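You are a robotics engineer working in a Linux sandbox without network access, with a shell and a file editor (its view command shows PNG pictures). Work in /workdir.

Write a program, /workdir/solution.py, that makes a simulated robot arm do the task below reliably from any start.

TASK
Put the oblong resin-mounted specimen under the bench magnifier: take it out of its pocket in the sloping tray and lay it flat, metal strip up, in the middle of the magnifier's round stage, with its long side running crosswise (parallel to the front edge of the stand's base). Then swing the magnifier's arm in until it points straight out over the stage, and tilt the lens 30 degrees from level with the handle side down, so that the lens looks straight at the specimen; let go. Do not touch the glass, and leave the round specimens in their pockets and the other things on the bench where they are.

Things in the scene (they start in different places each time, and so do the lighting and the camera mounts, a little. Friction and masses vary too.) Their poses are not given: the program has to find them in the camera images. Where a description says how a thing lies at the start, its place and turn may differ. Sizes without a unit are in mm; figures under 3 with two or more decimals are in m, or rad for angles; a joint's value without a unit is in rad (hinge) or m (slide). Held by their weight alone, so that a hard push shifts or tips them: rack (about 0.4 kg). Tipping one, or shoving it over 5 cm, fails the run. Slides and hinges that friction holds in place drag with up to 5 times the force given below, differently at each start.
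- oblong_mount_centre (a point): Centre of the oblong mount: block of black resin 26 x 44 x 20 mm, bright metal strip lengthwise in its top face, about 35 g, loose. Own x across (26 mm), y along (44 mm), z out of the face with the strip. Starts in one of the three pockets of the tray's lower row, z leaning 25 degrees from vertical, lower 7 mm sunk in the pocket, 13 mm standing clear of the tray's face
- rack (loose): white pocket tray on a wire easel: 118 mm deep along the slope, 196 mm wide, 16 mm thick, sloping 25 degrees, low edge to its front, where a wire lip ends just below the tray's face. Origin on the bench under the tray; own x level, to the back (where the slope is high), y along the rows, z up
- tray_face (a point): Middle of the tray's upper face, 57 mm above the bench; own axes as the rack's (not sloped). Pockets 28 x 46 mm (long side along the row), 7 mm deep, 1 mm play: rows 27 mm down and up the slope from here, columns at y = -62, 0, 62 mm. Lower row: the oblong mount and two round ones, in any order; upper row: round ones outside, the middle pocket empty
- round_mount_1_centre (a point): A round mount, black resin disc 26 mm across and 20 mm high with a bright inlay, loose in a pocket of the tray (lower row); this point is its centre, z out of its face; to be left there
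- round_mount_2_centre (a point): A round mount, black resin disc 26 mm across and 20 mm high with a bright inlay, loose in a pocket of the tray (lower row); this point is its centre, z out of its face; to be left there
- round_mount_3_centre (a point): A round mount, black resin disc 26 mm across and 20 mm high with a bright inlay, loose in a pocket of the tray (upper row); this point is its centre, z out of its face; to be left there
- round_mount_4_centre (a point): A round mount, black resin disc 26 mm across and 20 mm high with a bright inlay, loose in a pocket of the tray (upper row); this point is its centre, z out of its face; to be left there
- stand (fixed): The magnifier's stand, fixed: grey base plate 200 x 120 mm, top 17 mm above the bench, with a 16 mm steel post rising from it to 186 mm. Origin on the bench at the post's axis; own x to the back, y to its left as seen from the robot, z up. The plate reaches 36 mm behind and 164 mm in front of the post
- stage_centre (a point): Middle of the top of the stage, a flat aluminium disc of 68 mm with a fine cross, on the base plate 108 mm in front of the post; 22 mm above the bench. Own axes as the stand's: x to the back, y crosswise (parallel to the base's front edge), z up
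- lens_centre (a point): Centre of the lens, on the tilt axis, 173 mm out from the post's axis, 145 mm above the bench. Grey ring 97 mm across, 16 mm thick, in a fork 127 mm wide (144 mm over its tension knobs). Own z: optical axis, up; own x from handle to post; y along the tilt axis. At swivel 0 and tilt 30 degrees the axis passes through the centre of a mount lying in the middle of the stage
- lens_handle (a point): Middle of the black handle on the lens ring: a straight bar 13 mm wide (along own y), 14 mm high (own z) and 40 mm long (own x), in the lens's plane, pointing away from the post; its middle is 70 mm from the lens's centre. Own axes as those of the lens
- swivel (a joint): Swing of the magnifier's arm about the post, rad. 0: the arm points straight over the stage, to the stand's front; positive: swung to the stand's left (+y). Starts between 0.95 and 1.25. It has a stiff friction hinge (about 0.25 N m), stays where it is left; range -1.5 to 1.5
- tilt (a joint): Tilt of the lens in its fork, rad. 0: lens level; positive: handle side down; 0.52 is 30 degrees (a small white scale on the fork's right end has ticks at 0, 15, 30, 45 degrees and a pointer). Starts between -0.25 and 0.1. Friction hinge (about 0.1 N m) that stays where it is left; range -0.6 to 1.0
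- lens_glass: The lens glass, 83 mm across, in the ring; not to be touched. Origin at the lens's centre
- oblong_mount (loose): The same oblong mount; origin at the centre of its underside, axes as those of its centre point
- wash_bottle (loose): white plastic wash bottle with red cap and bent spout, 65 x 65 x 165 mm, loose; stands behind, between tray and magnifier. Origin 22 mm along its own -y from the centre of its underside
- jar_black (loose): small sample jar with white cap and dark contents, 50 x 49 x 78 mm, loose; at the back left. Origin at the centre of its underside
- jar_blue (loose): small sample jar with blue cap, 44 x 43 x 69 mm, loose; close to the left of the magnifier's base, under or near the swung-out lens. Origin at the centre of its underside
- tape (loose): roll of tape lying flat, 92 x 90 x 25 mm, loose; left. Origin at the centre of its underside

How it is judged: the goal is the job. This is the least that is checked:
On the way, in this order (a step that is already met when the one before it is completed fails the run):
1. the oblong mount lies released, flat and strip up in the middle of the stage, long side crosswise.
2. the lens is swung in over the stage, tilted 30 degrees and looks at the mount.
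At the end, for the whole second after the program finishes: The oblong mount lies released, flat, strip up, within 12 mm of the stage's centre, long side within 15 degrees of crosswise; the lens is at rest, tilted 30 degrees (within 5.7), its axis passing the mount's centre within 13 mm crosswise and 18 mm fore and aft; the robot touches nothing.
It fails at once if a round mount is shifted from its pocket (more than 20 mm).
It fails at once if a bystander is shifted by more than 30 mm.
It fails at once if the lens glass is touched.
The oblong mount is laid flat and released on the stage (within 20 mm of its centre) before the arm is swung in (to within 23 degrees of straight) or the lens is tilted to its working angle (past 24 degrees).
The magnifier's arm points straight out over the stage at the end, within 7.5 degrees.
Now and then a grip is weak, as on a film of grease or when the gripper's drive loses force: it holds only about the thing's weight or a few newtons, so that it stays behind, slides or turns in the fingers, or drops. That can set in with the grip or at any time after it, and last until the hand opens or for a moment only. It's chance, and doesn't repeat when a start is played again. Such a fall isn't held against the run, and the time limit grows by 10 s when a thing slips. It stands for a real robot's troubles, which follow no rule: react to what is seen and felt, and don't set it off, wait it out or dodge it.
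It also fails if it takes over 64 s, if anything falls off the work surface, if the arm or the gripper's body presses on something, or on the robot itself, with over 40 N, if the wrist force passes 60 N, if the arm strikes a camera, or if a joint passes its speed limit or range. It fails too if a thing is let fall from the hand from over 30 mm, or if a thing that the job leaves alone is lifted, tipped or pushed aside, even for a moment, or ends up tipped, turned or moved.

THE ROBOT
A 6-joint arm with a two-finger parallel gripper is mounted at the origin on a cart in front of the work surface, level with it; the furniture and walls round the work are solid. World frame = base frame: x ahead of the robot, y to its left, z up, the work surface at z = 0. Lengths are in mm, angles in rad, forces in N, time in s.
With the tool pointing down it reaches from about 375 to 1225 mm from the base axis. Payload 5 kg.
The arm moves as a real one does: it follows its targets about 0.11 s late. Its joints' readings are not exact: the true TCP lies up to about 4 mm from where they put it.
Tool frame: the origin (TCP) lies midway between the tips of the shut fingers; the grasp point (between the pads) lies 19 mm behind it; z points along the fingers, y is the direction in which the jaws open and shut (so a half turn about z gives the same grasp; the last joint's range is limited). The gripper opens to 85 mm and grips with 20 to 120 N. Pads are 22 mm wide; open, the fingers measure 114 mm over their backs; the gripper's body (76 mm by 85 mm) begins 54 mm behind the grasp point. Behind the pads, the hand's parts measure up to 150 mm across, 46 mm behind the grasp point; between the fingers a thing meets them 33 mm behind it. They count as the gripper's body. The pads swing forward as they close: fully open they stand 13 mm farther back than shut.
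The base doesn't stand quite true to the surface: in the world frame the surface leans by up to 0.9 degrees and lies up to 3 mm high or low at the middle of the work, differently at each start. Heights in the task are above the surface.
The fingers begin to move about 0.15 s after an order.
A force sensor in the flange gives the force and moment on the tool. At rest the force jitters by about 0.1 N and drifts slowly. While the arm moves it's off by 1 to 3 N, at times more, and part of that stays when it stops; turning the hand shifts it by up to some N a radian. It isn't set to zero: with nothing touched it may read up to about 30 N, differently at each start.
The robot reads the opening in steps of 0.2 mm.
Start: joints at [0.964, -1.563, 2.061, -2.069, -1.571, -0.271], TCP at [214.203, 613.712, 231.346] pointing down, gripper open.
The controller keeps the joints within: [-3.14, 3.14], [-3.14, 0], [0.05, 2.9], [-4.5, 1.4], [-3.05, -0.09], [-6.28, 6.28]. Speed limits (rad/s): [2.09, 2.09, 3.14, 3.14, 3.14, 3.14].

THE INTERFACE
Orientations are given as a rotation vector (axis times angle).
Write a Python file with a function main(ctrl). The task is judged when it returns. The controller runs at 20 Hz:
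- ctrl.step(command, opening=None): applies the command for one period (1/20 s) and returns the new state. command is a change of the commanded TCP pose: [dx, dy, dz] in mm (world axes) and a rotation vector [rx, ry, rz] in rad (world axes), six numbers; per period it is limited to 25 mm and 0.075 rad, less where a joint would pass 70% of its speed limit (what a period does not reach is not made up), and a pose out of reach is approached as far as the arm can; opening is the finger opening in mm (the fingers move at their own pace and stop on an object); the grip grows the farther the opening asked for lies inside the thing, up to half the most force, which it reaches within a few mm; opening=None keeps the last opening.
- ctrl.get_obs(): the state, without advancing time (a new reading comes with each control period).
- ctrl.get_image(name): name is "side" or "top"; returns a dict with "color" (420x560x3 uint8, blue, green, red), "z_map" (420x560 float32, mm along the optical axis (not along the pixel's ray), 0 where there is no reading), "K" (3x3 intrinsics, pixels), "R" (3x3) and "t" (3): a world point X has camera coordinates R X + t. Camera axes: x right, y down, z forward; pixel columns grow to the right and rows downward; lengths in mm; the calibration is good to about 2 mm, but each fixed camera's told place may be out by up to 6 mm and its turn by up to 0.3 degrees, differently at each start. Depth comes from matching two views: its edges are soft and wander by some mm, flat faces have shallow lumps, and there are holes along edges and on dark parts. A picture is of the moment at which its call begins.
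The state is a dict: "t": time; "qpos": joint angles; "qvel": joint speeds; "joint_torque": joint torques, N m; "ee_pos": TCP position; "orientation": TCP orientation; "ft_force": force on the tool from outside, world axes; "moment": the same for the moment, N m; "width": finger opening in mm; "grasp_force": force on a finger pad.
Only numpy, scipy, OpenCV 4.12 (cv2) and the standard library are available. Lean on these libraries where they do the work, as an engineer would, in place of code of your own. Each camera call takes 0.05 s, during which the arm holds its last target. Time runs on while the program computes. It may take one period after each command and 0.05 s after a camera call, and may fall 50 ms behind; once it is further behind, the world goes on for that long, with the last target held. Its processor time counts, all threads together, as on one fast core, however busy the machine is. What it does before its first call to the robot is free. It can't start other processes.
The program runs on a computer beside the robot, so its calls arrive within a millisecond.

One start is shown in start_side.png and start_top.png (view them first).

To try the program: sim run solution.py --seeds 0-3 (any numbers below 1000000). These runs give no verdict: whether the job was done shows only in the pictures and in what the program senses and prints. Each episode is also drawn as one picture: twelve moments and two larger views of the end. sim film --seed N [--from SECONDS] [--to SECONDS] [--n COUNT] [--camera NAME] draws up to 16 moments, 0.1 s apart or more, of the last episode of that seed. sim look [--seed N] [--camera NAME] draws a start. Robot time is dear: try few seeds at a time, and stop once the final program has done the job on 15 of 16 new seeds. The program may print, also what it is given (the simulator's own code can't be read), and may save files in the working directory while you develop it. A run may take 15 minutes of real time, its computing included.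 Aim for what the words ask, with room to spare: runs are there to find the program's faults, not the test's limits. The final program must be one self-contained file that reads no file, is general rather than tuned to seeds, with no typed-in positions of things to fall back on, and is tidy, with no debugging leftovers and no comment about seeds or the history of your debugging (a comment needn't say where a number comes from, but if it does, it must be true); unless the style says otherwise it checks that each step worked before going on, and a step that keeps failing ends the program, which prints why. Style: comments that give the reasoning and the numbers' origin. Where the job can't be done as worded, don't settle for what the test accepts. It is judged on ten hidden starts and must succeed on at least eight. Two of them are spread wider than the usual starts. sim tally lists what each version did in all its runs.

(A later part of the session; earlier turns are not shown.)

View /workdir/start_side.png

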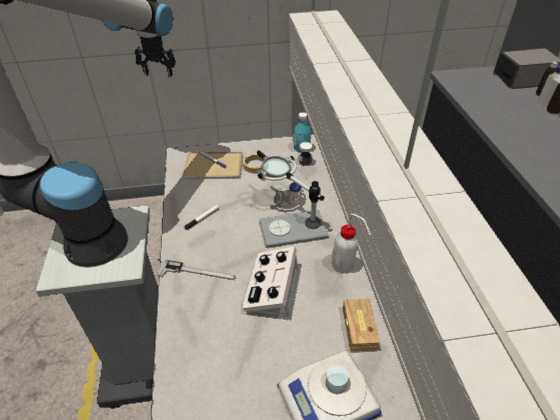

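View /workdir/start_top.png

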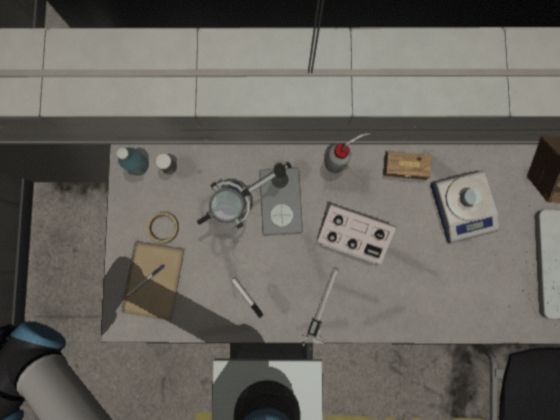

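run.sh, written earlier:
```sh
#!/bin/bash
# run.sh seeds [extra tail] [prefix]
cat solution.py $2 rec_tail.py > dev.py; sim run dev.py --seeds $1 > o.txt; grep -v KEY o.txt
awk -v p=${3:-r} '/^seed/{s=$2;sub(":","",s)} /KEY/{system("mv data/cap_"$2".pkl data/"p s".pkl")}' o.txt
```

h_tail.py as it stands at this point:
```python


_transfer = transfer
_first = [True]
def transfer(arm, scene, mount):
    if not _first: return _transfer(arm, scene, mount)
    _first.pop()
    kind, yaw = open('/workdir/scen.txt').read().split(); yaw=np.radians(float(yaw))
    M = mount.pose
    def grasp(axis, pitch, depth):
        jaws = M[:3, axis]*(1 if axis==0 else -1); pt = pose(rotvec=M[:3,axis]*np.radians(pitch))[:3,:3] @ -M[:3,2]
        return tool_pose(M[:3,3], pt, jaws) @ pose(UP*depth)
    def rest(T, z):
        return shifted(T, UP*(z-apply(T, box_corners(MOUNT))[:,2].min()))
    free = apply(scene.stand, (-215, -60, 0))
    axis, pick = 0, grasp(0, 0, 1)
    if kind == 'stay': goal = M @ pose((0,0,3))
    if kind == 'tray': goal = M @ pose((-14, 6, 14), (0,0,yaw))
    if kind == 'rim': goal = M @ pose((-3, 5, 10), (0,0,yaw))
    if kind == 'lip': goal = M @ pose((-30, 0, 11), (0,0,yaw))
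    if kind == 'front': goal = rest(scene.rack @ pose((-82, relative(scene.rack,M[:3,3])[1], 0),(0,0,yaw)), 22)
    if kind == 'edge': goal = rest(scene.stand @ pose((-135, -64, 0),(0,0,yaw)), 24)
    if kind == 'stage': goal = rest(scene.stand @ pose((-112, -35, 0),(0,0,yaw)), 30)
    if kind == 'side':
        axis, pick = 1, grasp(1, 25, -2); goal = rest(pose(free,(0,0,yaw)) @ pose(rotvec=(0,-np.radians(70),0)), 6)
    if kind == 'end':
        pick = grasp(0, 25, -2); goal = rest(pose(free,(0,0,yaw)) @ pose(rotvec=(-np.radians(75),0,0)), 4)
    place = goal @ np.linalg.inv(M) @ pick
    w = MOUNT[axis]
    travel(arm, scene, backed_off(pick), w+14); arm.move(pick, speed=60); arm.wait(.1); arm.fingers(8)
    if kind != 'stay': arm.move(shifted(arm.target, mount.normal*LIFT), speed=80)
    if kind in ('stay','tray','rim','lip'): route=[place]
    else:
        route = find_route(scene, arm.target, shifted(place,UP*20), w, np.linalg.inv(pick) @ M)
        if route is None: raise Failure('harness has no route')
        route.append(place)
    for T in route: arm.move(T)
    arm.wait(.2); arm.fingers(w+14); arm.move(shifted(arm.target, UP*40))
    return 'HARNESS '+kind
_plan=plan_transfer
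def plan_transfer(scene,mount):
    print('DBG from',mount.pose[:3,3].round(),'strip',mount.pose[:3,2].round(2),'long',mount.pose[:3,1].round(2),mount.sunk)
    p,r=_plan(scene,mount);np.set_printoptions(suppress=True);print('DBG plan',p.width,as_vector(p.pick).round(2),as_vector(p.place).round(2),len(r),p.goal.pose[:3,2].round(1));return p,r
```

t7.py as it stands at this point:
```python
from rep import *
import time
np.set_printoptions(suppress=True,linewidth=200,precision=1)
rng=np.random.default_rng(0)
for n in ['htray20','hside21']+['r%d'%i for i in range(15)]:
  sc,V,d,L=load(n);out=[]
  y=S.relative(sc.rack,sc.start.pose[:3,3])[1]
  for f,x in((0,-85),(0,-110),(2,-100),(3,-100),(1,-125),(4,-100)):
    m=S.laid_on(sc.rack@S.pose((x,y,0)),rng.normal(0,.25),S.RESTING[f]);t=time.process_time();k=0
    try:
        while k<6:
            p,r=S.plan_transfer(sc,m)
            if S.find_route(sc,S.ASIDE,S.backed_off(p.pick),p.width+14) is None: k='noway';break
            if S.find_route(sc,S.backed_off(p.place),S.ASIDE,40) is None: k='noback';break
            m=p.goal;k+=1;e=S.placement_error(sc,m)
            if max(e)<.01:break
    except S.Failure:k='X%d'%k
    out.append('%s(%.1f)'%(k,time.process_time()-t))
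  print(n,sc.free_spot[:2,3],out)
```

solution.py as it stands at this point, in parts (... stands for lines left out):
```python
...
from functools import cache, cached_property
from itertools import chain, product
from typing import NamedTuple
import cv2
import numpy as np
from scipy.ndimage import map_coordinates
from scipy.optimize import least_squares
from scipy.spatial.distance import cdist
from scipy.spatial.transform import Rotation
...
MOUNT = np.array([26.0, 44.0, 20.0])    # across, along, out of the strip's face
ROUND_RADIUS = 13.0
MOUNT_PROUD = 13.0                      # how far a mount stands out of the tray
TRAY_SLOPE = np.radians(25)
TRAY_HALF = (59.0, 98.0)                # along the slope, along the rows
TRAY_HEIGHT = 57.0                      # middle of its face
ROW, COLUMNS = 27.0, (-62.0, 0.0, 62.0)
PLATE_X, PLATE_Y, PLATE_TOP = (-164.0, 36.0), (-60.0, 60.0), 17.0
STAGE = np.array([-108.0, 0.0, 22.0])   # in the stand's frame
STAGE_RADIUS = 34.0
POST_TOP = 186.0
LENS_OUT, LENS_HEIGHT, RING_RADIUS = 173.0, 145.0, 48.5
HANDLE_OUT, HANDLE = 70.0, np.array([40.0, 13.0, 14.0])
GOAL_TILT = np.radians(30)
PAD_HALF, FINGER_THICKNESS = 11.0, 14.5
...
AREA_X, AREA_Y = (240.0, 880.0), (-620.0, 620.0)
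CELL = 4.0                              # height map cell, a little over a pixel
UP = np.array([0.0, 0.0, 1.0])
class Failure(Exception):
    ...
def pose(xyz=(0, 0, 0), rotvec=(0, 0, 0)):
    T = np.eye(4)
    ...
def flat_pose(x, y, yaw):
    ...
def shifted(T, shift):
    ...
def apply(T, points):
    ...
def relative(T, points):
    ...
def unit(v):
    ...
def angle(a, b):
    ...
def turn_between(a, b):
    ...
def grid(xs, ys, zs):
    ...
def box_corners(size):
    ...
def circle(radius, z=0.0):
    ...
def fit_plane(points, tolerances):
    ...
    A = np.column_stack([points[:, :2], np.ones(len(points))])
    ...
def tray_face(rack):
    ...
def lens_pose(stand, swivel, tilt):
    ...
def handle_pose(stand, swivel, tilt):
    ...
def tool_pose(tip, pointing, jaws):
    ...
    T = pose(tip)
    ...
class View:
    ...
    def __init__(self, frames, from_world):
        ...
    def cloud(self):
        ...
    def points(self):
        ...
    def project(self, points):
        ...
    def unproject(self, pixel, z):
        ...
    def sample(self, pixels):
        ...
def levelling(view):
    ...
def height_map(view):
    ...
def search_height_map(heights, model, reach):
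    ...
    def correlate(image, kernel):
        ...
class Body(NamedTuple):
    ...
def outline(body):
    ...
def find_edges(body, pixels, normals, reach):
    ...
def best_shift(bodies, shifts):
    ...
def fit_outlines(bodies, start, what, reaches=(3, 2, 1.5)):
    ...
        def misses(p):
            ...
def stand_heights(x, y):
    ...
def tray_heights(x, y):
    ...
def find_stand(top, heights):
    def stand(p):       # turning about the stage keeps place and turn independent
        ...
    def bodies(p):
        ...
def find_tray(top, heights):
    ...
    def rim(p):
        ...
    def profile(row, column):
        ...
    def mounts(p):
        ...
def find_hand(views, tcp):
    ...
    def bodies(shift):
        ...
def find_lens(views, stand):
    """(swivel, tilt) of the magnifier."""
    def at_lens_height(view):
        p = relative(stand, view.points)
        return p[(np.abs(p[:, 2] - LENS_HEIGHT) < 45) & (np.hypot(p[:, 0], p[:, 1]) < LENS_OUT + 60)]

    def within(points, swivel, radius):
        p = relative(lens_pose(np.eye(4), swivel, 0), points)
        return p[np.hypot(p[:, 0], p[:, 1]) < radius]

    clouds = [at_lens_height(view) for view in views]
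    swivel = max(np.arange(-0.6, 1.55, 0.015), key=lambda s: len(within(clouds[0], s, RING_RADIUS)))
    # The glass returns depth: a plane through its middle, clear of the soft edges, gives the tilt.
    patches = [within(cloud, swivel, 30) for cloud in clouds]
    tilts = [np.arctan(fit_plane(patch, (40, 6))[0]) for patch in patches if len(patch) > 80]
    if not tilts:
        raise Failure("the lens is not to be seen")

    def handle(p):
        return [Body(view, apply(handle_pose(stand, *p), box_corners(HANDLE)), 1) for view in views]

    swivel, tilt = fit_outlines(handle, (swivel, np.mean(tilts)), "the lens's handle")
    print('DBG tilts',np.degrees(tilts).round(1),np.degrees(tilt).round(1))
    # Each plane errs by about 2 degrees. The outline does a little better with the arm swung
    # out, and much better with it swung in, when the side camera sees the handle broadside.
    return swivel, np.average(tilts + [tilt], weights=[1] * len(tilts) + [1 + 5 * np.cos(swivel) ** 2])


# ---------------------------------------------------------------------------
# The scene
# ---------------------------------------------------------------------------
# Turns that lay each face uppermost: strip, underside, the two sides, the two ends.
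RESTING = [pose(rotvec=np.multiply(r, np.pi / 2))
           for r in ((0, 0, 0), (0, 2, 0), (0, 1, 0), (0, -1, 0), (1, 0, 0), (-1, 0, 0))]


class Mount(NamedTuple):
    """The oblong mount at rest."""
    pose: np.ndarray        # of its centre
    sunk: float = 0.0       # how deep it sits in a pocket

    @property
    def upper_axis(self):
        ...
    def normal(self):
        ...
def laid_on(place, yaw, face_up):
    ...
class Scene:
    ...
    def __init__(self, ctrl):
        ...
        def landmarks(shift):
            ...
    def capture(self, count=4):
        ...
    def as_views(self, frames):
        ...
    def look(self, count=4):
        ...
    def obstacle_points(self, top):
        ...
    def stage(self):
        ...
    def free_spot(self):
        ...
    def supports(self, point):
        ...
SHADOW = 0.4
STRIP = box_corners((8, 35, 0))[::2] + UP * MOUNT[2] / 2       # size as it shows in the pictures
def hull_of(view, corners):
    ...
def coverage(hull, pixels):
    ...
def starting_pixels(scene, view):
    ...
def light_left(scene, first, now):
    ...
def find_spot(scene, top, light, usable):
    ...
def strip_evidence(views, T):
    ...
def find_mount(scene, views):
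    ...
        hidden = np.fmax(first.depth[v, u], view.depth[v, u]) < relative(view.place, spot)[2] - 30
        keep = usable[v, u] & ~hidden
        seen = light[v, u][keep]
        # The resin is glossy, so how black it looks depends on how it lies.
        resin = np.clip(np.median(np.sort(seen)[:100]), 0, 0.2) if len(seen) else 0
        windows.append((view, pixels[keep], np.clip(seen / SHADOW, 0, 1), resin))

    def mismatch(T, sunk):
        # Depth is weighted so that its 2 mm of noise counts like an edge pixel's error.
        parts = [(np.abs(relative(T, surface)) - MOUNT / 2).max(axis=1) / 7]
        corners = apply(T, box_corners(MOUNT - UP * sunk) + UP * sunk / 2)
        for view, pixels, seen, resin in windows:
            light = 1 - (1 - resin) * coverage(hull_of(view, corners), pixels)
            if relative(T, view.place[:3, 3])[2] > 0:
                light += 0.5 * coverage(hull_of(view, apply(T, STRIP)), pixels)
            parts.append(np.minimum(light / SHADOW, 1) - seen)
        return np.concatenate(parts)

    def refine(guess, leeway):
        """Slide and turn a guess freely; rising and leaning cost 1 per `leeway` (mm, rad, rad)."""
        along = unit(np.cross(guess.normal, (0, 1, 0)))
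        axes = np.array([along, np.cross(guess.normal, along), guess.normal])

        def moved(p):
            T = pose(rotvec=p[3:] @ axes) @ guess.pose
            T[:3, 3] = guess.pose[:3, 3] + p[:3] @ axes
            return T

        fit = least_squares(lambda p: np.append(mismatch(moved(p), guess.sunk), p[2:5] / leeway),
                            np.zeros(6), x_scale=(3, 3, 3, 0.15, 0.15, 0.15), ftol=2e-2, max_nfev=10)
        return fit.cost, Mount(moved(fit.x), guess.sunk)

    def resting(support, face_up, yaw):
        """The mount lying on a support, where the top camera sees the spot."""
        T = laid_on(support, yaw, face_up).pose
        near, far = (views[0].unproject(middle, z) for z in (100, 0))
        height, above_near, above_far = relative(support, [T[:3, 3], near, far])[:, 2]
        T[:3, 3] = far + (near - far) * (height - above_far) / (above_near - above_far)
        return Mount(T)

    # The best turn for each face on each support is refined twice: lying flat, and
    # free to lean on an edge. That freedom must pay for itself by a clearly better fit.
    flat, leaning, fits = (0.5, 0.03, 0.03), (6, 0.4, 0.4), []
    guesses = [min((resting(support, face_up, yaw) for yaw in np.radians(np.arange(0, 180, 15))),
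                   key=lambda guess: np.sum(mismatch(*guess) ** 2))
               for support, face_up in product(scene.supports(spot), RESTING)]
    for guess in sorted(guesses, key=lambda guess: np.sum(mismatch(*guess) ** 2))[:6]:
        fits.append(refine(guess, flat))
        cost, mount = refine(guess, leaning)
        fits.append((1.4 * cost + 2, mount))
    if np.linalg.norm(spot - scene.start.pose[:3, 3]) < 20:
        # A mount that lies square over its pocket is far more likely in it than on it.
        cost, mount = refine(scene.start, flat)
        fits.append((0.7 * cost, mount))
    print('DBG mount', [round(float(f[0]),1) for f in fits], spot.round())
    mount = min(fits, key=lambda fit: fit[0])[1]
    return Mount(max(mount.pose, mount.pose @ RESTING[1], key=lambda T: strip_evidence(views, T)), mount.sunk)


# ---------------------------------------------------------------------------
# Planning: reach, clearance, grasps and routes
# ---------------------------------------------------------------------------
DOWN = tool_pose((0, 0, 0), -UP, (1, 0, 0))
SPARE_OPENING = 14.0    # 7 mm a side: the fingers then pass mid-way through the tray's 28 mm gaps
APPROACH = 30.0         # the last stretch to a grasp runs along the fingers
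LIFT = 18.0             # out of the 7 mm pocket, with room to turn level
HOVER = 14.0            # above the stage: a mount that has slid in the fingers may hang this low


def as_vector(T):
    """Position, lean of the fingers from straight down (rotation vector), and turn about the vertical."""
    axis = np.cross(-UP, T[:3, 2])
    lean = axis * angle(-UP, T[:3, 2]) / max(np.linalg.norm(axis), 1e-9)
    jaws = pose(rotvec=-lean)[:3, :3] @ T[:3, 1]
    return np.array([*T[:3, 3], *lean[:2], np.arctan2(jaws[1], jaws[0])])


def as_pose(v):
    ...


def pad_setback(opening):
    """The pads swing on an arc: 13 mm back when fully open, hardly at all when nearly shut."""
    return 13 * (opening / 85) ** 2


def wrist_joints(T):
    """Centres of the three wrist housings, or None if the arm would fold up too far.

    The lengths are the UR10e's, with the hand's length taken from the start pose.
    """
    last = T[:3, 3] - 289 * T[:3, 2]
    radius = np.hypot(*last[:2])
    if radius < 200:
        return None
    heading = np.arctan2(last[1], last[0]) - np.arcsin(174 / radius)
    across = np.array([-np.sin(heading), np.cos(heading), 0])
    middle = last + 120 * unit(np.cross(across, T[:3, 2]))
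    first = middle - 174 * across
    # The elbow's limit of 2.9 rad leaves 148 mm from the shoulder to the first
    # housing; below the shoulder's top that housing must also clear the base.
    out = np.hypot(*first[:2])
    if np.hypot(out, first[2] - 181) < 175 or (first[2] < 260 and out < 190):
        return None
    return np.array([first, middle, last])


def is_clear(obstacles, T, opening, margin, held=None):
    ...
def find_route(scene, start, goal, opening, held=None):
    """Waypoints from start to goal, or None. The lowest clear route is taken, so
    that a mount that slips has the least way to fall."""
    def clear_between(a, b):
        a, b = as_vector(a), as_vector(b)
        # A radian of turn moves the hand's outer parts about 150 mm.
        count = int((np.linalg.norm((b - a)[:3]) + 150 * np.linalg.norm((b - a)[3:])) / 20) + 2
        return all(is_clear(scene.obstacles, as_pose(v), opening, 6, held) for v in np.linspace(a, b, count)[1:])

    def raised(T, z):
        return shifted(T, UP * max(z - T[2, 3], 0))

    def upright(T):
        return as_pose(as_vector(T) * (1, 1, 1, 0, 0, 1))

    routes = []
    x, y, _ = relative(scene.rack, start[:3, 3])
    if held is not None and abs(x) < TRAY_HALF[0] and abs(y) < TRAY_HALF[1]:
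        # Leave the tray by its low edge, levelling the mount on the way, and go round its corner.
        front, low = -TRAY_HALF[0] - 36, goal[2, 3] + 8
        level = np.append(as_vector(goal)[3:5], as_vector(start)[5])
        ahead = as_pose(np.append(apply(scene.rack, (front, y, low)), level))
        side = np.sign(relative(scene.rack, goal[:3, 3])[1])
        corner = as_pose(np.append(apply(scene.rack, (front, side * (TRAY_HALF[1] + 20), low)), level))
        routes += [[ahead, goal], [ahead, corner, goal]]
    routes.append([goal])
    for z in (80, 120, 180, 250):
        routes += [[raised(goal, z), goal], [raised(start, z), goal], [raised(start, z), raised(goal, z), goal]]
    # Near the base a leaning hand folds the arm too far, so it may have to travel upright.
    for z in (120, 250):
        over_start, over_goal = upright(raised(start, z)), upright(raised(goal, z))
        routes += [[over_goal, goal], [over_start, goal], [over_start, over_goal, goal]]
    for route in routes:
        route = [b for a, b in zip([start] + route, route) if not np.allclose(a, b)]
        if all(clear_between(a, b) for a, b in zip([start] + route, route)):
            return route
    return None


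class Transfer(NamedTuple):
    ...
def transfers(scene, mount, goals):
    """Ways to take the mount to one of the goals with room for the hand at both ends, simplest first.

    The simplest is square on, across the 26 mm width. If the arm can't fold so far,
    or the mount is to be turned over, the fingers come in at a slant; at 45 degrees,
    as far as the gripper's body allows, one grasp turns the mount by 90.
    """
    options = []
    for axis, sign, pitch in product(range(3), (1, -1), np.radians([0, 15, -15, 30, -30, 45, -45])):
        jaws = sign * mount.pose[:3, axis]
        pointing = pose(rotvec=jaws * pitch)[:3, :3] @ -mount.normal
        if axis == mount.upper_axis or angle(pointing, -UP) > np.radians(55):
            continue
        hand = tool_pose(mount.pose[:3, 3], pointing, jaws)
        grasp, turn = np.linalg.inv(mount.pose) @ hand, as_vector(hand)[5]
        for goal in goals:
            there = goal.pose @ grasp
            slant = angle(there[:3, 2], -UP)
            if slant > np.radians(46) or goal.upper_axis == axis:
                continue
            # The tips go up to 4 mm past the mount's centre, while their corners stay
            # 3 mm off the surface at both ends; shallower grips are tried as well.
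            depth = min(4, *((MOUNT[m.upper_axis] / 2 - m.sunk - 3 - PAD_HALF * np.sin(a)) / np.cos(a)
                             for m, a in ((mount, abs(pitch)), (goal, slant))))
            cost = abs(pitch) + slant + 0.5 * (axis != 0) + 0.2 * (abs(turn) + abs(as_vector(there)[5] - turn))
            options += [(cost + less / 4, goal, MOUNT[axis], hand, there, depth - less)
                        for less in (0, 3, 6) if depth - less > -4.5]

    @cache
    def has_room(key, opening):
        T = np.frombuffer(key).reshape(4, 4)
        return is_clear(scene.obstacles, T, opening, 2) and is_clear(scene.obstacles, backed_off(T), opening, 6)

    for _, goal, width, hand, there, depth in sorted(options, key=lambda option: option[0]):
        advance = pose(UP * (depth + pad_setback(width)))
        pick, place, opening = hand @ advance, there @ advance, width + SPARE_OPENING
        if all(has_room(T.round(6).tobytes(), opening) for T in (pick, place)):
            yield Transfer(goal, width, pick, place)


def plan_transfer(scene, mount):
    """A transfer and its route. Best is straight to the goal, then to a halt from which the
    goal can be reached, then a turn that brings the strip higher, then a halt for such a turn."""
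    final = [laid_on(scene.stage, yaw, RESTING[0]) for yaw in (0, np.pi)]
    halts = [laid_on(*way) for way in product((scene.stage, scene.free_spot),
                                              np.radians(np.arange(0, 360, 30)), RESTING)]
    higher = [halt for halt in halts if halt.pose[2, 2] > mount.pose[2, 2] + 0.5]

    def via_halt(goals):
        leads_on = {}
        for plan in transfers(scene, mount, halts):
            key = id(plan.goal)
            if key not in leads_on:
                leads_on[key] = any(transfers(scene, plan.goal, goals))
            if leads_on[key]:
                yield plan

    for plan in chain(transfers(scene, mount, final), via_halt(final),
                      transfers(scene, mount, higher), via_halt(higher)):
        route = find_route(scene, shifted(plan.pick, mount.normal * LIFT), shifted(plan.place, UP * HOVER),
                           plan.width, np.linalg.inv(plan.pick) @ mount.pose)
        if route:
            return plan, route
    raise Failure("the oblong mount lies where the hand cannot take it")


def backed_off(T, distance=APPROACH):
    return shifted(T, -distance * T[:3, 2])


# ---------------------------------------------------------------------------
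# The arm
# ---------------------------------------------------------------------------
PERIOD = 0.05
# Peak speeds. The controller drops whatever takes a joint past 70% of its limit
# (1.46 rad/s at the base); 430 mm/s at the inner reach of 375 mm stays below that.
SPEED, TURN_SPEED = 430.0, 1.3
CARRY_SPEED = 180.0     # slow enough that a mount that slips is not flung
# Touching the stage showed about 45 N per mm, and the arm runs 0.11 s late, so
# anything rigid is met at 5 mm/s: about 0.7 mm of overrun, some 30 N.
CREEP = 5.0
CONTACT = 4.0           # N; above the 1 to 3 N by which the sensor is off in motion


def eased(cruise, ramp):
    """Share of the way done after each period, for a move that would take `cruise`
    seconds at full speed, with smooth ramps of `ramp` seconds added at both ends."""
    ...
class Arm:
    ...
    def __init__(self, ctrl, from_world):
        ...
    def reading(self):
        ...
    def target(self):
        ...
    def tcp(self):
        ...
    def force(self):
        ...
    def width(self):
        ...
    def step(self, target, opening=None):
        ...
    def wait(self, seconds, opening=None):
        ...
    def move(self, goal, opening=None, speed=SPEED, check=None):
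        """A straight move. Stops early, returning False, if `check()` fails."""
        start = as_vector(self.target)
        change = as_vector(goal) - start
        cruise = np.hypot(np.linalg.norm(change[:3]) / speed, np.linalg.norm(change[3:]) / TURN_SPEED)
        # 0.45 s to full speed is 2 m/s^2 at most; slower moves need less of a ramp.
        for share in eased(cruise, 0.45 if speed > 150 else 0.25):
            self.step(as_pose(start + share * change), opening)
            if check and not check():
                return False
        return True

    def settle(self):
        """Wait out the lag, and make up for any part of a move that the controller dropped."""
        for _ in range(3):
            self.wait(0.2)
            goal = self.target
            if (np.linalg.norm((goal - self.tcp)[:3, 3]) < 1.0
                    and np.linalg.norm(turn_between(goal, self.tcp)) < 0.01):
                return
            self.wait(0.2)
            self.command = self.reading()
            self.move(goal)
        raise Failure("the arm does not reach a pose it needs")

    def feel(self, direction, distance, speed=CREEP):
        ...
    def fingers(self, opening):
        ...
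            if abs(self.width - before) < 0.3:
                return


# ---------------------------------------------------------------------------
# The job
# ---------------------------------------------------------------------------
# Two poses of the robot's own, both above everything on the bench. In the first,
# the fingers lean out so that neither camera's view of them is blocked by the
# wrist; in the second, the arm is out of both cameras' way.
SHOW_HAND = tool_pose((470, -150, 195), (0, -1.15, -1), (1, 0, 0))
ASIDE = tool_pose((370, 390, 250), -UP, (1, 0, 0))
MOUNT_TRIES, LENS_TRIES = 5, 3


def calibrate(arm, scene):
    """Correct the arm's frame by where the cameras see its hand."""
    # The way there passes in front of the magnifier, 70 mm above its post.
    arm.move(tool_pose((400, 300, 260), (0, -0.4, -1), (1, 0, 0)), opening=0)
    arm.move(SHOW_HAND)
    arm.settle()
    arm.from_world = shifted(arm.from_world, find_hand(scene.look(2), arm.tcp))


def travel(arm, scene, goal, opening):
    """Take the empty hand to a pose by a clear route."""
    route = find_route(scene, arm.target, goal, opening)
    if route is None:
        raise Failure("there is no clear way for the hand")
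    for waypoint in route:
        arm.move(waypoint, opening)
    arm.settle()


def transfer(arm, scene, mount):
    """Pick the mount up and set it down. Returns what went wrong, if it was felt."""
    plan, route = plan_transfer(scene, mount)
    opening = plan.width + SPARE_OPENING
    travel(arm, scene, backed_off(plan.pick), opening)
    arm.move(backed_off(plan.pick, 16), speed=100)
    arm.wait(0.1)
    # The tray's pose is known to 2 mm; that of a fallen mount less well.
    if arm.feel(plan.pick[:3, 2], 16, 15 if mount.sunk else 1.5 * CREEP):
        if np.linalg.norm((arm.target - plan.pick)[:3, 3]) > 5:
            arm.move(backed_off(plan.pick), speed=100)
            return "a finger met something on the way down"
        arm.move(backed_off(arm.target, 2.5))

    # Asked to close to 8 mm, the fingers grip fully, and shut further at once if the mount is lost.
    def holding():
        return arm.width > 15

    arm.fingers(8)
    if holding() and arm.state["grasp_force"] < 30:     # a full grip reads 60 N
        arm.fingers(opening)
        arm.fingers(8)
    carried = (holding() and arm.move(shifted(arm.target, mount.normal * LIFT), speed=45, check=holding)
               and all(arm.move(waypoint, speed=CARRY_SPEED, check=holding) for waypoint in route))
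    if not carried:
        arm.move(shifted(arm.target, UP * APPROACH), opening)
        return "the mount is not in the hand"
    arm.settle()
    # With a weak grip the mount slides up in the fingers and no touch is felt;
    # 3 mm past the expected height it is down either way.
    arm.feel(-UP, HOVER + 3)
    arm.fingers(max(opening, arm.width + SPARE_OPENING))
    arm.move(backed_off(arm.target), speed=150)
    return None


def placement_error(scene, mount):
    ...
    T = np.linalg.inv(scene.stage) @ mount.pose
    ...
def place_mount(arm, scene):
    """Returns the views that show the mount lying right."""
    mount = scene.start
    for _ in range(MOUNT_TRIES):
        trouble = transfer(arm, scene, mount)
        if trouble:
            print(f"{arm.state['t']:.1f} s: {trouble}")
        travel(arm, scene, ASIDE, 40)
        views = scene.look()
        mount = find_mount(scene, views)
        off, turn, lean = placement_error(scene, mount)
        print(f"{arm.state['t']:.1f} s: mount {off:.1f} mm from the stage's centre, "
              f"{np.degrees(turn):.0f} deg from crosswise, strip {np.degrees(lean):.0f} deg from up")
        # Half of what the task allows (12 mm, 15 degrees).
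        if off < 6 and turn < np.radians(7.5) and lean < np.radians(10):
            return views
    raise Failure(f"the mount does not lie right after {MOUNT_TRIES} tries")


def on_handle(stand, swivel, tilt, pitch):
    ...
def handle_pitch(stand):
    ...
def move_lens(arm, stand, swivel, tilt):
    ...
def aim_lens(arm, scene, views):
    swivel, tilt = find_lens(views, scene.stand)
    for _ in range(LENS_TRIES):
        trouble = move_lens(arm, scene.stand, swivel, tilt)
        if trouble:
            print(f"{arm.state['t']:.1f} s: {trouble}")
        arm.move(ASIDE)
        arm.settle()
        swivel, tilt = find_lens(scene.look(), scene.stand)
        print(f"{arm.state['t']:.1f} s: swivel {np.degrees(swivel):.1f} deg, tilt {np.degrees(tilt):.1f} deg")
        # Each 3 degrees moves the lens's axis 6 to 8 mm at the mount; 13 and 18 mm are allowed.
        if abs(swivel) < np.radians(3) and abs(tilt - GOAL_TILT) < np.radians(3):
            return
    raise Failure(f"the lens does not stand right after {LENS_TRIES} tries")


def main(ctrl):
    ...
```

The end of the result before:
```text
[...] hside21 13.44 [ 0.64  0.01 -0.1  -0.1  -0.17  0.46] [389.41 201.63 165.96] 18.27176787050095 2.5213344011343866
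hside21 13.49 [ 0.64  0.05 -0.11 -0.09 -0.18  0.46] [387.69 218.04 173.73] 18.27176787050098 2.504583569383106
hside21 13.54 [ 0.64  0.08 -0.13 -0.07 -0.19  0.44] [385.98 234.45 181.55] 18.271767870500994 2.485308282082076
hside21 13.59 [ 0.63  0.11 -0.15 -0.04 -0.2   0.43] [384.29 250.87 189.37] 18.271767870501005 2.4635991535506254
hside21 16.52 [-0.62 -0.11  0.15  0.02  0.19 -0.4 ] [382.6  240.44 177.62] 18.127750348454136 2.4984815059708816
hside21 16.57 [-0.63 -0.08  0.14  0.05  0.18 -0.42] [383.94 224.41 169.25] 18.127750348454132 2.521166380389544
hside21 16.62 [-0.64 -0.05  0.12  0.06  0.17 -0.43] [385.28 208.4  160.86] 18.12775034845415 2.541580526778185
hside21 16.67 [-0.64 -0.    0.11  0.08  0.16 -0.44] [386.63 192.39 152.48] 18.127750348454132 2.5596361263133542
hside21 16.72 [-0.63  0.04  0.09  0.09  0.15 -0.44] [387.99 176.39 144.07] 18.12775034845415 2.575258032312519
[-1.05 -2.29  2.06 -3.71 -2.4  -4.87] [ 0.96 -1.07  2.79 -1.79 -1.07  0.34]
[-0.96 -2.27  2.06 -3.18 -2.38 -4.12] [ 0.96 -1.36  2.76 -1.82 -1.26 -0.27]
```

```bash
cd /workdir; python3 - <<'E'
s=open('solution.py').read()
def rep(a,b):
    global s
    assert s.count(a)==1,(a,s.count(a))
    s=s.replace(a,b)
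rep('''    sunk: float = 0.0       # how deep it sits in a pocket
''','''    sunk: float = 0.0       # how deep it sits in a pocket
    strip_known: bool = True    # False: it may just as well be on the opposite face
''')
rep('''    def mismatch(T, sunk):
''','''    def mismatch(mount):
        T, sunk = mount.pose, mount.sunk
''')
rep("mismatch(moved(p), guess.sunk)","mismatch(moved(p))")
rep('''p[:3] @ axes
            return T
''','''p[:3] @ axes
            return Mount(T, guess.sunk)
''')
rep("return fit.cost, Mount(moved(fit.x), guess.sunk)","return fit.cost, moved(fit.x)")
s=s.replace("mismatch(*guess)","mismatch(guess)")
rep('''    return Mount(max(mount.pose, mount.pose @ RESTING[1], key=lambda T: strip_evidence(views, T)), mount.sunk)
''','''    opposite = mount.pose @ RESTING[1]
    lead = strip_evidence(views, mount.pose) - strip_evidence(views, opposite)
    return Mount(mount.pose if lead >= 0 else opposite, mount.sunk, abs(lead) > 0.04)
''')
# kinematics
a=s.index("def wrist_joints");b=s.index("    across = np.array([-np.sin(heading)")
s=s[:a]+'''def base_joint(T):
    """The first joint's angle. Here and below the lengths are those of the UR10e,
    with the hand's length taken from the start pose."""
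    last = T[:3, 3] - WRIST_BACK * T[:3, 2]
    return np.arctan2(last[1], last[0]) - np.arcsin(min(WRIST_ASIDE / np.hypot(*last[:2]), 1))


def wrist_joints(T):
    """Centres of the three wrist housings, or None if the arm would fold up too far."""
    last = T[:3, 3] - WRIST_BACK * T[:3, 2]
    if np.hypot(*last[:2]) < WRIST_ASIDE + 30:      # too near the base's axis, where the arm is singular
        return None
    heading = base_joint(T)
'''+s[b:]
rep("middle - 174 * across","middle - WRIST_ASIDE * across")
rep('''    """The first joint's angle. Here and below the lengths are those of the UR10e,
    with the hand's length taken from the start pose."""''','''    """The first joint's angle with the TCP at T."""''')
rep("last + 120 * unit","last + WRIST_LINK * unit")
rep("first[2] - 181)","first[2] - SHOULDER_HEIGHT)")
rep('''may hang this low
''','''may hang this low
# The arm's lengths are the UR10e's, which match its joint readings; the hand's
# share of WRIST_BACK (TCP to the last wrist housing) comes from the start pose.
WRIST_BACK, WRIST_LINK, WRIST_ASIDE, SHOULDER_HEIGHT = 289.0, 120.0, 174.0, 181.0
''')
rep('''    # The elbow's limit of 2.9 rad leaves 148 mm from the shoulder to the first
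    # housing; below''','''    # The elbow's limit of 2.9 rad leaves 148 mm from the shoulder to the first housing;
    # 175 keeps 0.05 rad in hand. Below''')
rep("    # 175 keeps 0.05 rad in hand. Below the shoulder's top that housing must also clear the base.","    # 175 keeps 0.05 rad in hand. Lower down, that housing must also clear the base.")
# routes
rep('''    for route in routes:
''','''    # Among tall things it may have to come and go along its own axis.
    far_start, far_goal = backed_off(start, 150), backed_off(goal, 150)
    routes += [[raised(far_goal, 250), far_goal, goal], [far_start, raised(far_start, 250), goal]]
    for route in routes:
''')
rep("def plan_transfer(scene, mount):\n    \"\"\"A transfer and its route. Best","def plan_transfer(scene, mount, hand):\n    \"\"\"A transfer, the hand's route to it and the mount's route.\n\n    Best")
rep('''then to a halt from which the
    goal can be reached, then a turn that brings the strip higher, then a halt for such a turn."""''','''then to a halt from which the goal can be
    reached, then a turn that brings the strip higher, then a halt for such a turn.
    """''')
a=s.index("    for plan in chain(transfers(scene, mount, final)");b=s.index('    raise Failure("the oblong mount lies where')
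s=s[:a]+'''    if mount.strip_known:
        plans = chain(transfers(scene, mount, final), via_halt(final),
                      transfers(scene, mount, higher), via_halt(higher))
    else:
        # A wrong guess would cost two more turns: first set it down facing the side camera.
        camera = scene.first_views[1].place[:3, 3]
        plans = transfers(scene, mount, [h for h in halts if abs(unit(relative(h.pose, camera))[2]) > 0.6
                                         and h.upper_axis == mount.upper_axis])
    for plan in plans:
        route = find_route(scene, shifted(plan.pick, mount.normal * LIFT), shifted(plan.place, UP * HOVER),
                           plan.width, np.linalg.inv(plan.pick) @ mount.pose)
        approach = route and find_route(scene, hand, backed_off(plan.pick), plan.width + SPARE_OPENING)
        if approach:
            return plan, approach, route
'''+s[b:]
# arm
rep('''# Peak speeds. The controller drops whatever takes a joint past 70% of its limit
# (1.46 rad/s at the base); 430 mm/s at the inner reach of 375 mm stays below that.
SPEED, TURN_SPEED = 430.0, 1.3
CARRY_SPEED = 180.0 ''','''# The controller drops whatever passes 500 mm/s, 1.5 rad/s or 70% of a joint's limit
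# (1.46 rad/s at the base, the first to be reached), so moves stay below all three.
SPEED, TURN_SPEED, BASE_SPEED = 460.0, 1.3, 1.3
CARRY_SPEED = 220.0 ''')
rep('''# Touching the stage showed about 45 N per mm, and the arm runs 0.11 s late, so
# anything rigid is met at 5 mm/s: about 0.7 mm of overrun, some 30 N.
CREEP = 5.0''','''# Touching the stage showed about 45 N per mm, and the arm runs 0.11 s late, so
# the mount is set down at 6 mm/s: about 0.7 mm of overrun, some 30 N.
CREEP = 6.0''')
rep('''        # 0.45 s to full''','''        headings = [base_joint(as_pose(start + share * change)) for share in np.linspace(0, 1, 11)]
        cruise = max(cruise, 10 * np.abs(np.diff(headings)).max() / BASE_SPEED)
        # 0.45 s to full''')
rep('''            self.wait(0.2)
            self.command = self.reading()
            self.move(goal)
''','''            self.wait(0.2)
            self.command = self.reading()
            self.step(goal)
''')
rep("        for _ in range(3):\n            self.wait(0.2)","        for _ in range(5):\n            self.wait(0.2)")
a=s.index("def travel");b=s.index("        if np.linalg.norm((arm.target - plan.pick)")
s=s[:a]+'''def follow(arm, route, opening):
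    for waypoint in route:
        arm.move(waypoint, opening)
    arm.settle()


def aside(arm):
    """A pose, above everything, from which the arm hides neither camera's view of where the hand is now.

    The forearm runs to the hand's right, so the hand goes at least 45 degrees
    to the left. It keeps its turn, which saves time.
    """
    x, y, *_, turn = as_vector(arm.target)
    heading = np.radians(46) + min(np.arctan2(y, x), 0)
    return as_pose([540 * np.cos(heading), 540 * np.sin(heading), 250, 0, 0, turn])


def transfer(arm, scene, mount):
    """Pick the mount up and set it down. Returns what went wrong, if it was felt."""
    plan, approach, route = plan_transfer(scene, mount, arm.target)
    opening = plan.width + SPARE_OPENING
    follow(arm, approach, opening)
    arm.move(backed_off(plan.pick, 16), speed=100)
    arm.wait(0.1)
    # No contact is expected beside the mount, but the fingers go in slowly enough to stop for one.
    if arm.feel(plan.pick[:3, 2], 16, 2 * CREEP):
'''+s[b:]
rep('''        travel(arm, scene, ASIDE, 40)
''','''        route = find_route(scene, arm.target, aside(arm), arm.width)
        # If the mount was lost in a tight spot, the way the hand came from is still the best.
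        follow(arm, route or [backed_off(arm.target, 150), aside(arm)], None)
''')
rep('''        arm.move(ASIDE)
        arm.settle()
''','''        follow(arm, [aside(arm)], None)
''')
a=s.index("# Two poses of the robot's own");b=s.index("MOUNT_TRIES, LENS_TRIES")
s=s[:a]+'''# Above everything on the bench, the fingers leaning out so that the wrist hides them from neither camera.
SHOW_HAND = tool_pose((470, -150, 195), (0, -1.15, -1), (1, 0, 0))
TIME_LIMIT = 64.0
MOUNT_TIME, LENS_TIME = 15.0, 11.0      # what one more try takes
'''+s[b:]
rep('''        # Half of what the task allows (12 mm, 15 degrees).
        if off < 6 and turn < np.radians(7.5) and lean < np.radians(10):''','''        # Aim for half of what the task allows (12 mm, 15 degrees), unless another try would run out of time.
        share = 0.5 if arm.state["t"] + MOUNT_TIME + LENS_TIME < TIME_LIMIT else 0.9
        if off < 12 * share and turn < np.radians(15) * share and lean < np.radians(10):''')
rep('''        if abs(swivel) < np.radians(3) and abs(tilt - GOAL_TILT) < np.radians(3):''','''        tolerance = np.radians(3 if arm.state["t"] + LENS_TIME < TIME_LIMIT else 5)
        if abs(swivel) < tolerance and abs(tilt - GOAL_TILT) < tolerance:''')
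open('solution.py','w').write(s)
s=open('h_tail.py').read()
s=s.replace("travel(arm, scene, backed_off(pick), w+14)","follow(arm, find_route(scene,arm.target,backed_off(pick),w+14), w+14)").replace("def plan_transfer(scene,mount)","def plan_transfer(scene,mount,hand)").replace("p,r=_plan(scene,mount)","p,a,r=_plan(scene,mount,hand)").replace("return p,r","return p,a,r").replace("mount.sunk)","mount.sunk,mount.strip_known)")
open('h_tail.py','w').write(s)
E
sed -i 's/p,r=S.plan_transfer(sc,m)/p,a,r=S.plan_transfer(sc,m,ASIDE)/; /noway/d; s/S.ASIDE/ASIDE/; s/^rng=/ASIDE=S.as_pose([370,390,250,0,0,0]);rng=/' t7.py;  OMP_NUM_THREADS=1 python3 t7.py
h(){ echo "$2 $3" > scen.txt; ./run.sh $1 h_tail.py h$2; }; h 25 rim 12; h 26 stage 30
```

```text
htray20 [ 420. -100.] ['1(0.1)', '1(0.1)', '2(0.2)', '2(0.3)', '2(0.8)', '2(0.3)']
hside21 [ 420. -380.] ['X0(0.3)', 'X0(0.3)', 'X0(0.3)', 'X0(0.3)', 'X0(0.3)', '2(0.2)']
r0 [420. -20.] ['1(0.1)', '1(0.0)', '2(0.2)', '2(0.2)', '2(0.6)', '2(0.2)']
r1 [ 420. -120.] ['1(0.2)', '1(0.1)', '3(2.7)', '3(2.5)', '2(0.8)', '2(0.3)']
r2 [ 420. -100.] ['1(0.1)', '1(0.1)', '3(2.4)', '3(2.0)', '4(2.9)', '2(0.3)']
r3 [ 420. -440.] ['1(0.1)', '1(0.1)', '3(2.8)', '2(1.0)', '3(2.5)', '2(0.3)']
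r4 [420. -80.] ['1(0.1)', '1(0.1)', '2(0.2)', '1(0.2)', '2(0.6)', '2(0.3)']
r5 [420.   0.] ['1(0.1)', '1(0.1)', '2(0.2)', '2(0.2)', '3(1.2)', '2(0.2)']
r6 [ 420. -440.] ['1(0.1)', '1(0.1)', '3(2.4)', '3(2.3)', '3(2.3)', '2(0.3)']
r7 [ 420. -100.] ['1(0.2)', '1(0.1)', '3(2.4)', '3(2.4)', '4(4.3)', '1(0.1)']
r8 [ 460. -160.] ['1(0.1)', '1(0.1)', '2(0.3)', '2(0.3)', '3(2.9)', '1(0.2)']
r9 [440. -80.] ['1(0.1)', '1(0.1)', '2(0.2)', '2(0.3)', '3(2.2)', '3(3.1)']
r10 [ 420. -440.] ['1(0.1)', '1(0.1)', '3(3.3)', '2(1.0)', '2(0.8)', '2(0.3)']
r11 [420. -80.] ['1(0.1)', '1(0.1)', '2(0.2)', '1(0.1)', '2(1.0)', '2(0.2)']
r12 [420. -20.] ['1(0.1)', '1(0.1)', '2(0.2)', '2(0.3)', '2(0.4)', '2(0.2)']
r13 [ 420. -440.] ['1(0.1)', '1(0.1)', '2(0.3)', '2(0.4)', '3(2.4)', '2(0.2)']
r14 [ 420. -440.] ['1(0.1)', '1(0.1)', '3(2.2)', '3(2.4)', '2(0.9)', '2(0.4)']
seed 25: stopped at 74.00 s: out of time (74.0 s, 4.66 s of it while the program computed)
  peaks (forces smoothed over 0.04 s; joint_speed as a share of its limit): {'wrist_N': 19.91, 'joint_speed': 0.7}
  printed:
    9.1 s: HARNESS rim
    DBG mount [9.4, 14.5, 10.8, 16.7, 30.1, 28.7, 56.0, 56.6, 58.4, 68.4, 59.0, 70.5] [ 473. -241.   15.]
    10.8 s: mount 286.2 mm from the stage's centre, 31 deg from crosswise, strip 89 deg from up
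    DBG from [ 473. -241.   13.] strip [-0.86  0.52  0.01] long [-0.52 -0.86 -0.  ] 0.0 False
    DBG plan 20.0 [ 473.44 -241.27    8.22    0.01    0.01   -0.54] [511.19  42.39  30.28   0.     0.    -1.05] 1 [-0.5  0.9  0. ]
    DBG mount [9.4, 13.2, 15.5, 20.7, 27.7, 20.3, 54.5, 45.6, 52.4, 54.6, 62.0, 77.9] [510.  43.  38.]
    23.4 s: mount 1.5 mm from the stage's centre, 61 deg from crosswise, strip 89 deg from up
    DBG from [510.  43.  35.] strip [-0.49  0.87  0.02] long [-0.87 -0.49  0.  ] 0.0 True
    DBG plan 44.0 [509.59  42.76  27.7    0.02   0.01   0.51] [ 420.   -420.      5.52    0.      0.      0.52] 1 [-0.5  0.9  0. ]
    DBG mount [21.4, 29.4, 13.3, 16.7, 21.1, 22.7, 55.6, 73.8, 75.3, 101.5, 78.4, 100.3] [ 423. -421.   12.]
    39.4 s: mount 469.4 mm from the stage's centre, 60 deg from crosswise, strip 89 deg from up
    DBG from [ 421. -418.   13.] strip [-0.5   0.87  0.02] long [-0.87 -0.5   0.  ] 0.0 True
    DBG plan 44.0 [ 421.76 -419.73   10.85   -0.67   -0.38    0.52] [ 419.16 -418.54    8.31    0.68    0.39    0.52] 1 [0. 0. 1.]
    DBG mount [16.7, 24.1, 47.2, 65.4, 76.2, 66.2, 81.4, 90.4, 111.1, 155.3, 110.4, 146.3] [ 423. -419.    7.]
    53.0 s: mount 468.4 mm from the stage's centre, 59 deg from crosswise, strip 1 deg from up
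    DBG from [ 420. -417.   10.] strip [ 0.01 -0.01  1.  ] long [-0.86 -0.51  0.  ] 0.0 True
    DBG plan 26.0 [ 420.1  -417.03    4.56    0.01    0.01   -1.03] [511.19  42.39  26.78   0.    -0.    -0.01] 1 [0. 0. 1.]
    DBG mount [11.1, 16.2, 19.7, 28.7, 42.6, 33.4, 49.9, 50.2, 61.0, 74.0, 67.6, 78.7] [510.  41.  33.]
    66.8 s: mount 2.1 mm from the stage's centre, 3 deg from crosswise, strip 1 deg from up
    DBG tilts [-9.1 -9.5] -9.7
seed 25 drawn, picture: /workdir/pics/film_51_25.png
1 run
seed 26: ran (37.33 s, 0.93 s of it while the program computed)
  peaks (forces smoothed over 0.04 s; joint_speed as a share of its limit): {'wrist_N': 10.47, 'joint_speed': 0.57}
  printed:
    11.2 s: HARNESS stage
    DBG mount [16.0, 17.8, 21.7, 17.9, 33.2, 43.0, 39.4, 46.2, 37.4, 43.2, 51.7, 68.4] [602.  -8.  30.]
    13.4 s: mount 40.6 mm from the stage's centre, 27 deg from crosswise, strip 2 deg from up
    DBG from [601.  -7.  32.] strip [ 0.01 -0.03  1.  ] long [-0.54  0.84  0.03] 0.0 True
    DBG plan 26.0 [600.49  -7.05  26.37   0.03   0.01   0.57] [603.69  33.23  26.78  -0.    -0.     0.1 ] 1 [0. 0. 1.]
    DBG mount [10.8, 16.3, 20.6, 30.1, 41.2, 35.5, 48.1, 48.0, 53.3, 68.4, 59.3, 81.9] [604.  34.  31.]
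    25.2 s: mount 0.8 mm from the stage's centre, 1 deg from crosswise, strip 1 deg from up
    DBG tilts [-3.7 -3.3] -2.5
    DBG give [0.1 0.  0. ] 10.0
    DBG tilts [30.4 29.9] 28.8
    35.5 s: swivel 0.4 deg, tilt 29.1 deg
    Done.
seed 26 drawn, picture: /workdir/pics/film_52_26.png
1 run
```

```bash
cd /workdir; python3 - <<'E'
s=open('solution.py').read()
def rep(a,b):
    global s
    assert s.count(a)==1,(a,s.count(a))
    s=s.replace(a,b)
a=s.index("def plan_transfer");b=s.index("    for plan in plans:")
s=s[:a]+'''def final_poses(scene):
    """The goal, either way round. The mount may also be set down on an edge, 30 degrees
    short of flat, from where it drops into place (it would tip back only beyond 52)."""
    poses = [laid_on(scene.stage, yaw, RESTING[0]) for yaw in (0, np.pi)]
    for flat, outward in product(poses[:2], np.array([(1, 0, 0), (-1, 0, 0), (0, 1, 0), (0, -1, 0)])):
        edge = (outward - UP) * MOUNT / 2
        poses.append(Mount(flat.pose @ pose(edge, np.cross(UP, outward) * np.radians(30)) @ pose(-edge)))
    return poses


def plan_transfer(scene, mount, hand):
    """A transfer, the hand's route to it and the mount's route.

    Best is straight to the goal, then to a halt from which the goal can be
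    reached, then a turn that brings the strip higher, then a halt for such a turn.
    """
    final = final_poses(scene)
    halts = [laid_on(*way) for way in product((scene.stage, scene.free_spot),
                                              np.radians(np.arange(0, 360, 30)), RESTING)]
    higher = [halt for halt in halts if halt.pose[2, 2] > mount.pose[2, 2] + 0.5]

    def via(stops, goals):
        """Transfers to those stops from which one of the goals can be reached, wherever the strip may be."""
        leads_on = {}
        for plan in transfers(scene, mount, stops):
            key = id(plan.goal)
            if key not in leads_on:
                cases = [plan.goal] if mount.strip_known else [plan.goal, Mount(plan.goal.pose @ RESTING[1])]
                leads_on[key] = all(any(transfers(scene, case, goals)) for case in cases)
            if leads_on[key]:
                yield plan

    if mount.strip_known:
        plans = chain(transfers(scene, mount, final), via(halts, final),
                      transfers(scene, mount, higher), via(halts, higher))
    else:
        # A wrong guess would cost two more turns: first set it down facing the side camera.
        camera = scene.first_views[1].place[:3, 3]
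        showing = [halt for halt in halts
                   if halt.upper_axis == mount.upper_axis and abs(unit(relative(halt.pose, camera))[2]) > 0.5]
        plans = chain(via(showing, final), transfers(scene, mount, showing))
'''+s[b:]
rep('''            cost = abs(pitch) + slant + 0.5 * (axis != 0) + 0.2 * (abs(turn) + abs(as_vector(there)[5] - turn))
''','''            cost = (abs(pitch) + slant + 2 * angle(goal.normal, UP) + 0.5 * (axis != 0)
                    + 0.2 * (abs(turn) + abs(as_vector(there)[5] - turn)))
''')
open('solution.py','w').write(s)
E
sed -i 's/if max(e)<.01:break/if e[0]<15 and e[1]<.53 and e[2]<.53 and abs((sc.stand[:3,0]@m.pose[:3,1]))<.01:break/' t7.py; OMP_NUM_THREADS=1 python3 t7.py
h(){ echo "$2 $3" > scen.txt; ./run.sh $1 h_tail.py h$2; }; h 25 rim 12; h 27 side 0; h 28 lip 5
python3 - <<'E'
import pickle,numpy as np
np.set_printoptions(suppress=True,linewidth=200,precision=2)
for n in('hrim25','hside27','hlip28'):
  d=pickle.load(open(f'data/{n}.pkl','rb'));L=np.array([2.09,2.09,3.14,3.14,3.14,3.14])
  for c,op,o in d['log'][::3]:
    if (abs(o['qvel'])/L).max()>.66:print(n,round(o['t'],2),o['qvel']/L,o['ee_pos'],np.linalg.norm(c[:3]),o['qpos'][2])
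E
```

```text
htray20 [ 420. -100.] ['1(0.1)', '1(0.1)', '1(0.1)', '1(0.1)', '2(0.8)', '1(0.2)']
hside21 [ 420. -380.] ['X0(0.4)', 'X0(0.4)', 'X0(0.3)', 'X0(0.3)', 'X0(0.3)', '1(0.1)']
r0 [420. -20.] ['1(0.1)', '1(0.1)', '1(0.1)', '1(0.1)', '2(0.6)', '1(0.1)']
r1 [ 420. -120.] ['1(0.1)', '1(0.1)', '1(0.1)', '2(0.4)', '2(0.9)', '1(0.1)']
r2 [ 420. -100.] ['1(0.1)', '1(0.1)', '1(0.1)', '2(0.3)', '3(2.3)', '1(0.1)']
r3 [ 420. -440.] ['1(0.1)', '1(0.1)', '1(0.1)', '1(0.1)', '3(2.7)', '1(0.2)']
r4 [420. -80.] ['1(0.1)', '1(0.1)', '1(0.1)', '1(0.2)', '2(0.7)', '1(0.1)']
r5 [420.   0.] ['1(0.1)', '1(0.1)', '1(0.1)', '2(0.2)', '3(1.4)', '1(0.1)']
r6 [ 420. -440.] ['1(0.1)', '1(0.1)', '1(0.1)', '2(0.3)', '3(2.3)', '1(0.1)']
r7 [ 420. -100.] ['1(0.1)', '1(0.1)', '1(0.1)', '2(0.4)', '3(3.0)', '1(0.1)']
r8 [ 460. -160.] ['1(0.1)', '1(0.1)', '1(0.1)', '1(0.2)', '3(3.3)', '1(0.2)']
r9 [440. -80.] ['1(0.1)', '1(0.1)', '1(0.1)', '1(0.1)', '2(0.8)', '1(0.1)']
r10 [ 420. -440.] ['1(0.1)', '1(0.1)', '2(0.3)', '1(0.1)', '2(0.8)', '1(0.2)']
r11 [420. -80.] ['1(0.1)', '1(0.1)', '1(0.1)', '1(0.1)', '2(1.0)', '1(0.1)']
r12 [420. -20.] ['1(0.1)', '1(0.1)', '1(0.1)', '1(0.1)', '2(0.4)', '1(0.1)']
r13 [ 420. -440.] ['1(0.1)', '1(0.1)', '1(0.1)', '1(0.1)', '3(2.4)', '1(0.1)']
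r14 [ 420. -440.] ['1(0.1)', '1(0.1)', '2(0.4)', '2(0.4)', '2(0.8)', '1(0.2)']
seed 25: ran (49.89 s, 1.09 s of it while the program computed)
  peaks (forces smoothed over 0.04 s; joint_speed as a share of its limit): {'wrist_N': 20.11, 'joint_speed': 0.5}
  printed:
    8.9 s: HARNESS rim
    DBG mount [8.6, 12.6, 8.0, 13.1, 31.3, 27.1, 39.8, 44.4, 40.3, 45.6, 59.5, 66.3] [ 478. -233.   15.]
    10.6 s: mount 277.5 mm from the stage's centre, 7 deg from crosswise, strip 90 deg from up
    DBG from [ 478. -233.   13.] strip [ 0.99 -0.13 -0.  ] long [-0.13 -0.99  0.  ] 0.0 False
    DBG plan 20.0 [ 478.12 -233.15    8.24   -0.      0.     -0.13] [ 420.   -420.      8.28   -0.      0.     -1.57] 1 [-0. -1.  0.]
    DBG mount [10.0, 14.3, 19.8, 29.7, 24.0, 15.8, 58.1, 57.5, 80.3, 101.2, 83.1, 103.3] [ 422. -419.   13.]
    22.9 s: mount 469.3 mm from the stage's centre, 89 deg from crosswise, strip 90 deg from up
    DBG from [ 420. -418.   13.] strip [-0.  1.  0.] long [-1. -0. -0.] 0.0 True
    DBG plan 44.0 [ 420.08 -422.67    7.92   -0.78   -0.      0.  ] [502.73  42.45  30.76   0.     0.26   1.56] 1 [-0.5  0.   0.9]
    DBG mount [12.2, 18.1, 20.6, 30.4, 46.6, 35.0, 52.2, 58.2, 61.4, 73.7, 66.9, 80.6] [508.  43.  32.]
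    36.9 s: mount 3.7 mm from the stage's centre, 1 deg from crosswise, strip 1 deg from up
    DBG tilts [-10.2  -9.8] -9.7
    DBG give [ 2.4  0.6 -0.4] 10.0
    DBG tilts [28.3 32.4] 30.0
    48.1 s: swivel -0.0 deg, tilt 30.1 deg
    Done.
seed 25 drawn, picture: /workdir/pics/film_53_25.png
1 run
seed 27: ran (9.97 s, 0.68 s of it while the program computed)
  peaks (forces smoothed over 0.04 s; joint_speed as a share of its limit): {'wrist_N': 11.24, 'joint_speed': 0.43}
  printed:
    Stopped: harness has no route.
seed 27 drawn, picture: /workdir/pics/film_54_27.png
1 run
seed 28: ran (50.89 s, 1.19 s of it while the program computed)
  peaks (forces smoothed over 0.04 s; joint_speed as a share of its limit): {'wrist_N': 35.97, 'joint_speed': 0.7}
  printed:
    8.9 s: HARNESS lip
    DBG mount [10.1, 15.6, 10.7, 15.6, 39.0, 37.9, 45.9, 59.9, 45.6, 57.2, 69.8, 80.3] [ 410. -401.   15.]
    10.6 s: mount 549.0 mm from the stage's centre, 34 deg from crosswise, strip 90 deg from up
    DBG from [ 409. -401.   13.] strip [ 0.88  0.47 -0.  ] long [-0.47  0.88 -0.  ] 0.0 False
    DBG plan 44.0 [ 409.39 -400.55    5.43   -0.      0.     -1.08] [569.93 124.52  27.52   0.    -0.    -0.62] 3 [0.6 0.8 0. ]
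    DBG mount [11.2, 16.7, 11.3, 16.1, 29.2, 22.0, 51.0, 57.5, 53.2, 74.6, 52.7, 60.8] [564. 123.  36.]
    25.6 s: mount 5.5 mm from the stage's centre, 60 deg from crosswise, strip 91 deg from up
    DBG from [565. 123.  35.] strip [-0.58 -0.82 -0.01] long [-0.82  0.58 -0.01] 0.0 True
    DBG plan 44.0 [565.65 124.52  33.39   0.65  -0.47  -0.61] [571.61 124.35  30.31  -0.08  -0.78   1.47] 2 [0. 0. 1.]
    DBG mount [17.1, 24.3, 22.5, 31.9, 40.4, 31.1, 42.0, 55.6, 43.8, 58.2, 44.0, 42.8] [565. 127.  31.]
    38.6 s: mount 6.9 mm from the stage's centre, 2 deg from crosswise, strip 1 deg from up
    DBG tilts [5.3 2.4] 3.6
    DBG give [ 0.6 -0.  -0.1] 10.0
    DBG tilts [30.7 29.9] 30.0
    49.1 s: swivel 0.4 deg, tilt 30.1 deg
    Done.
seed 28 drawn, picture: /workdir/pics/film_55_28.png
1 run
hlip28 37.08 [ 0.29 -0.53 -0.11  0.69 -0.08  0.18] [512.72 179.68  99.11] 17.641827964619395 2.6814378004248414
```

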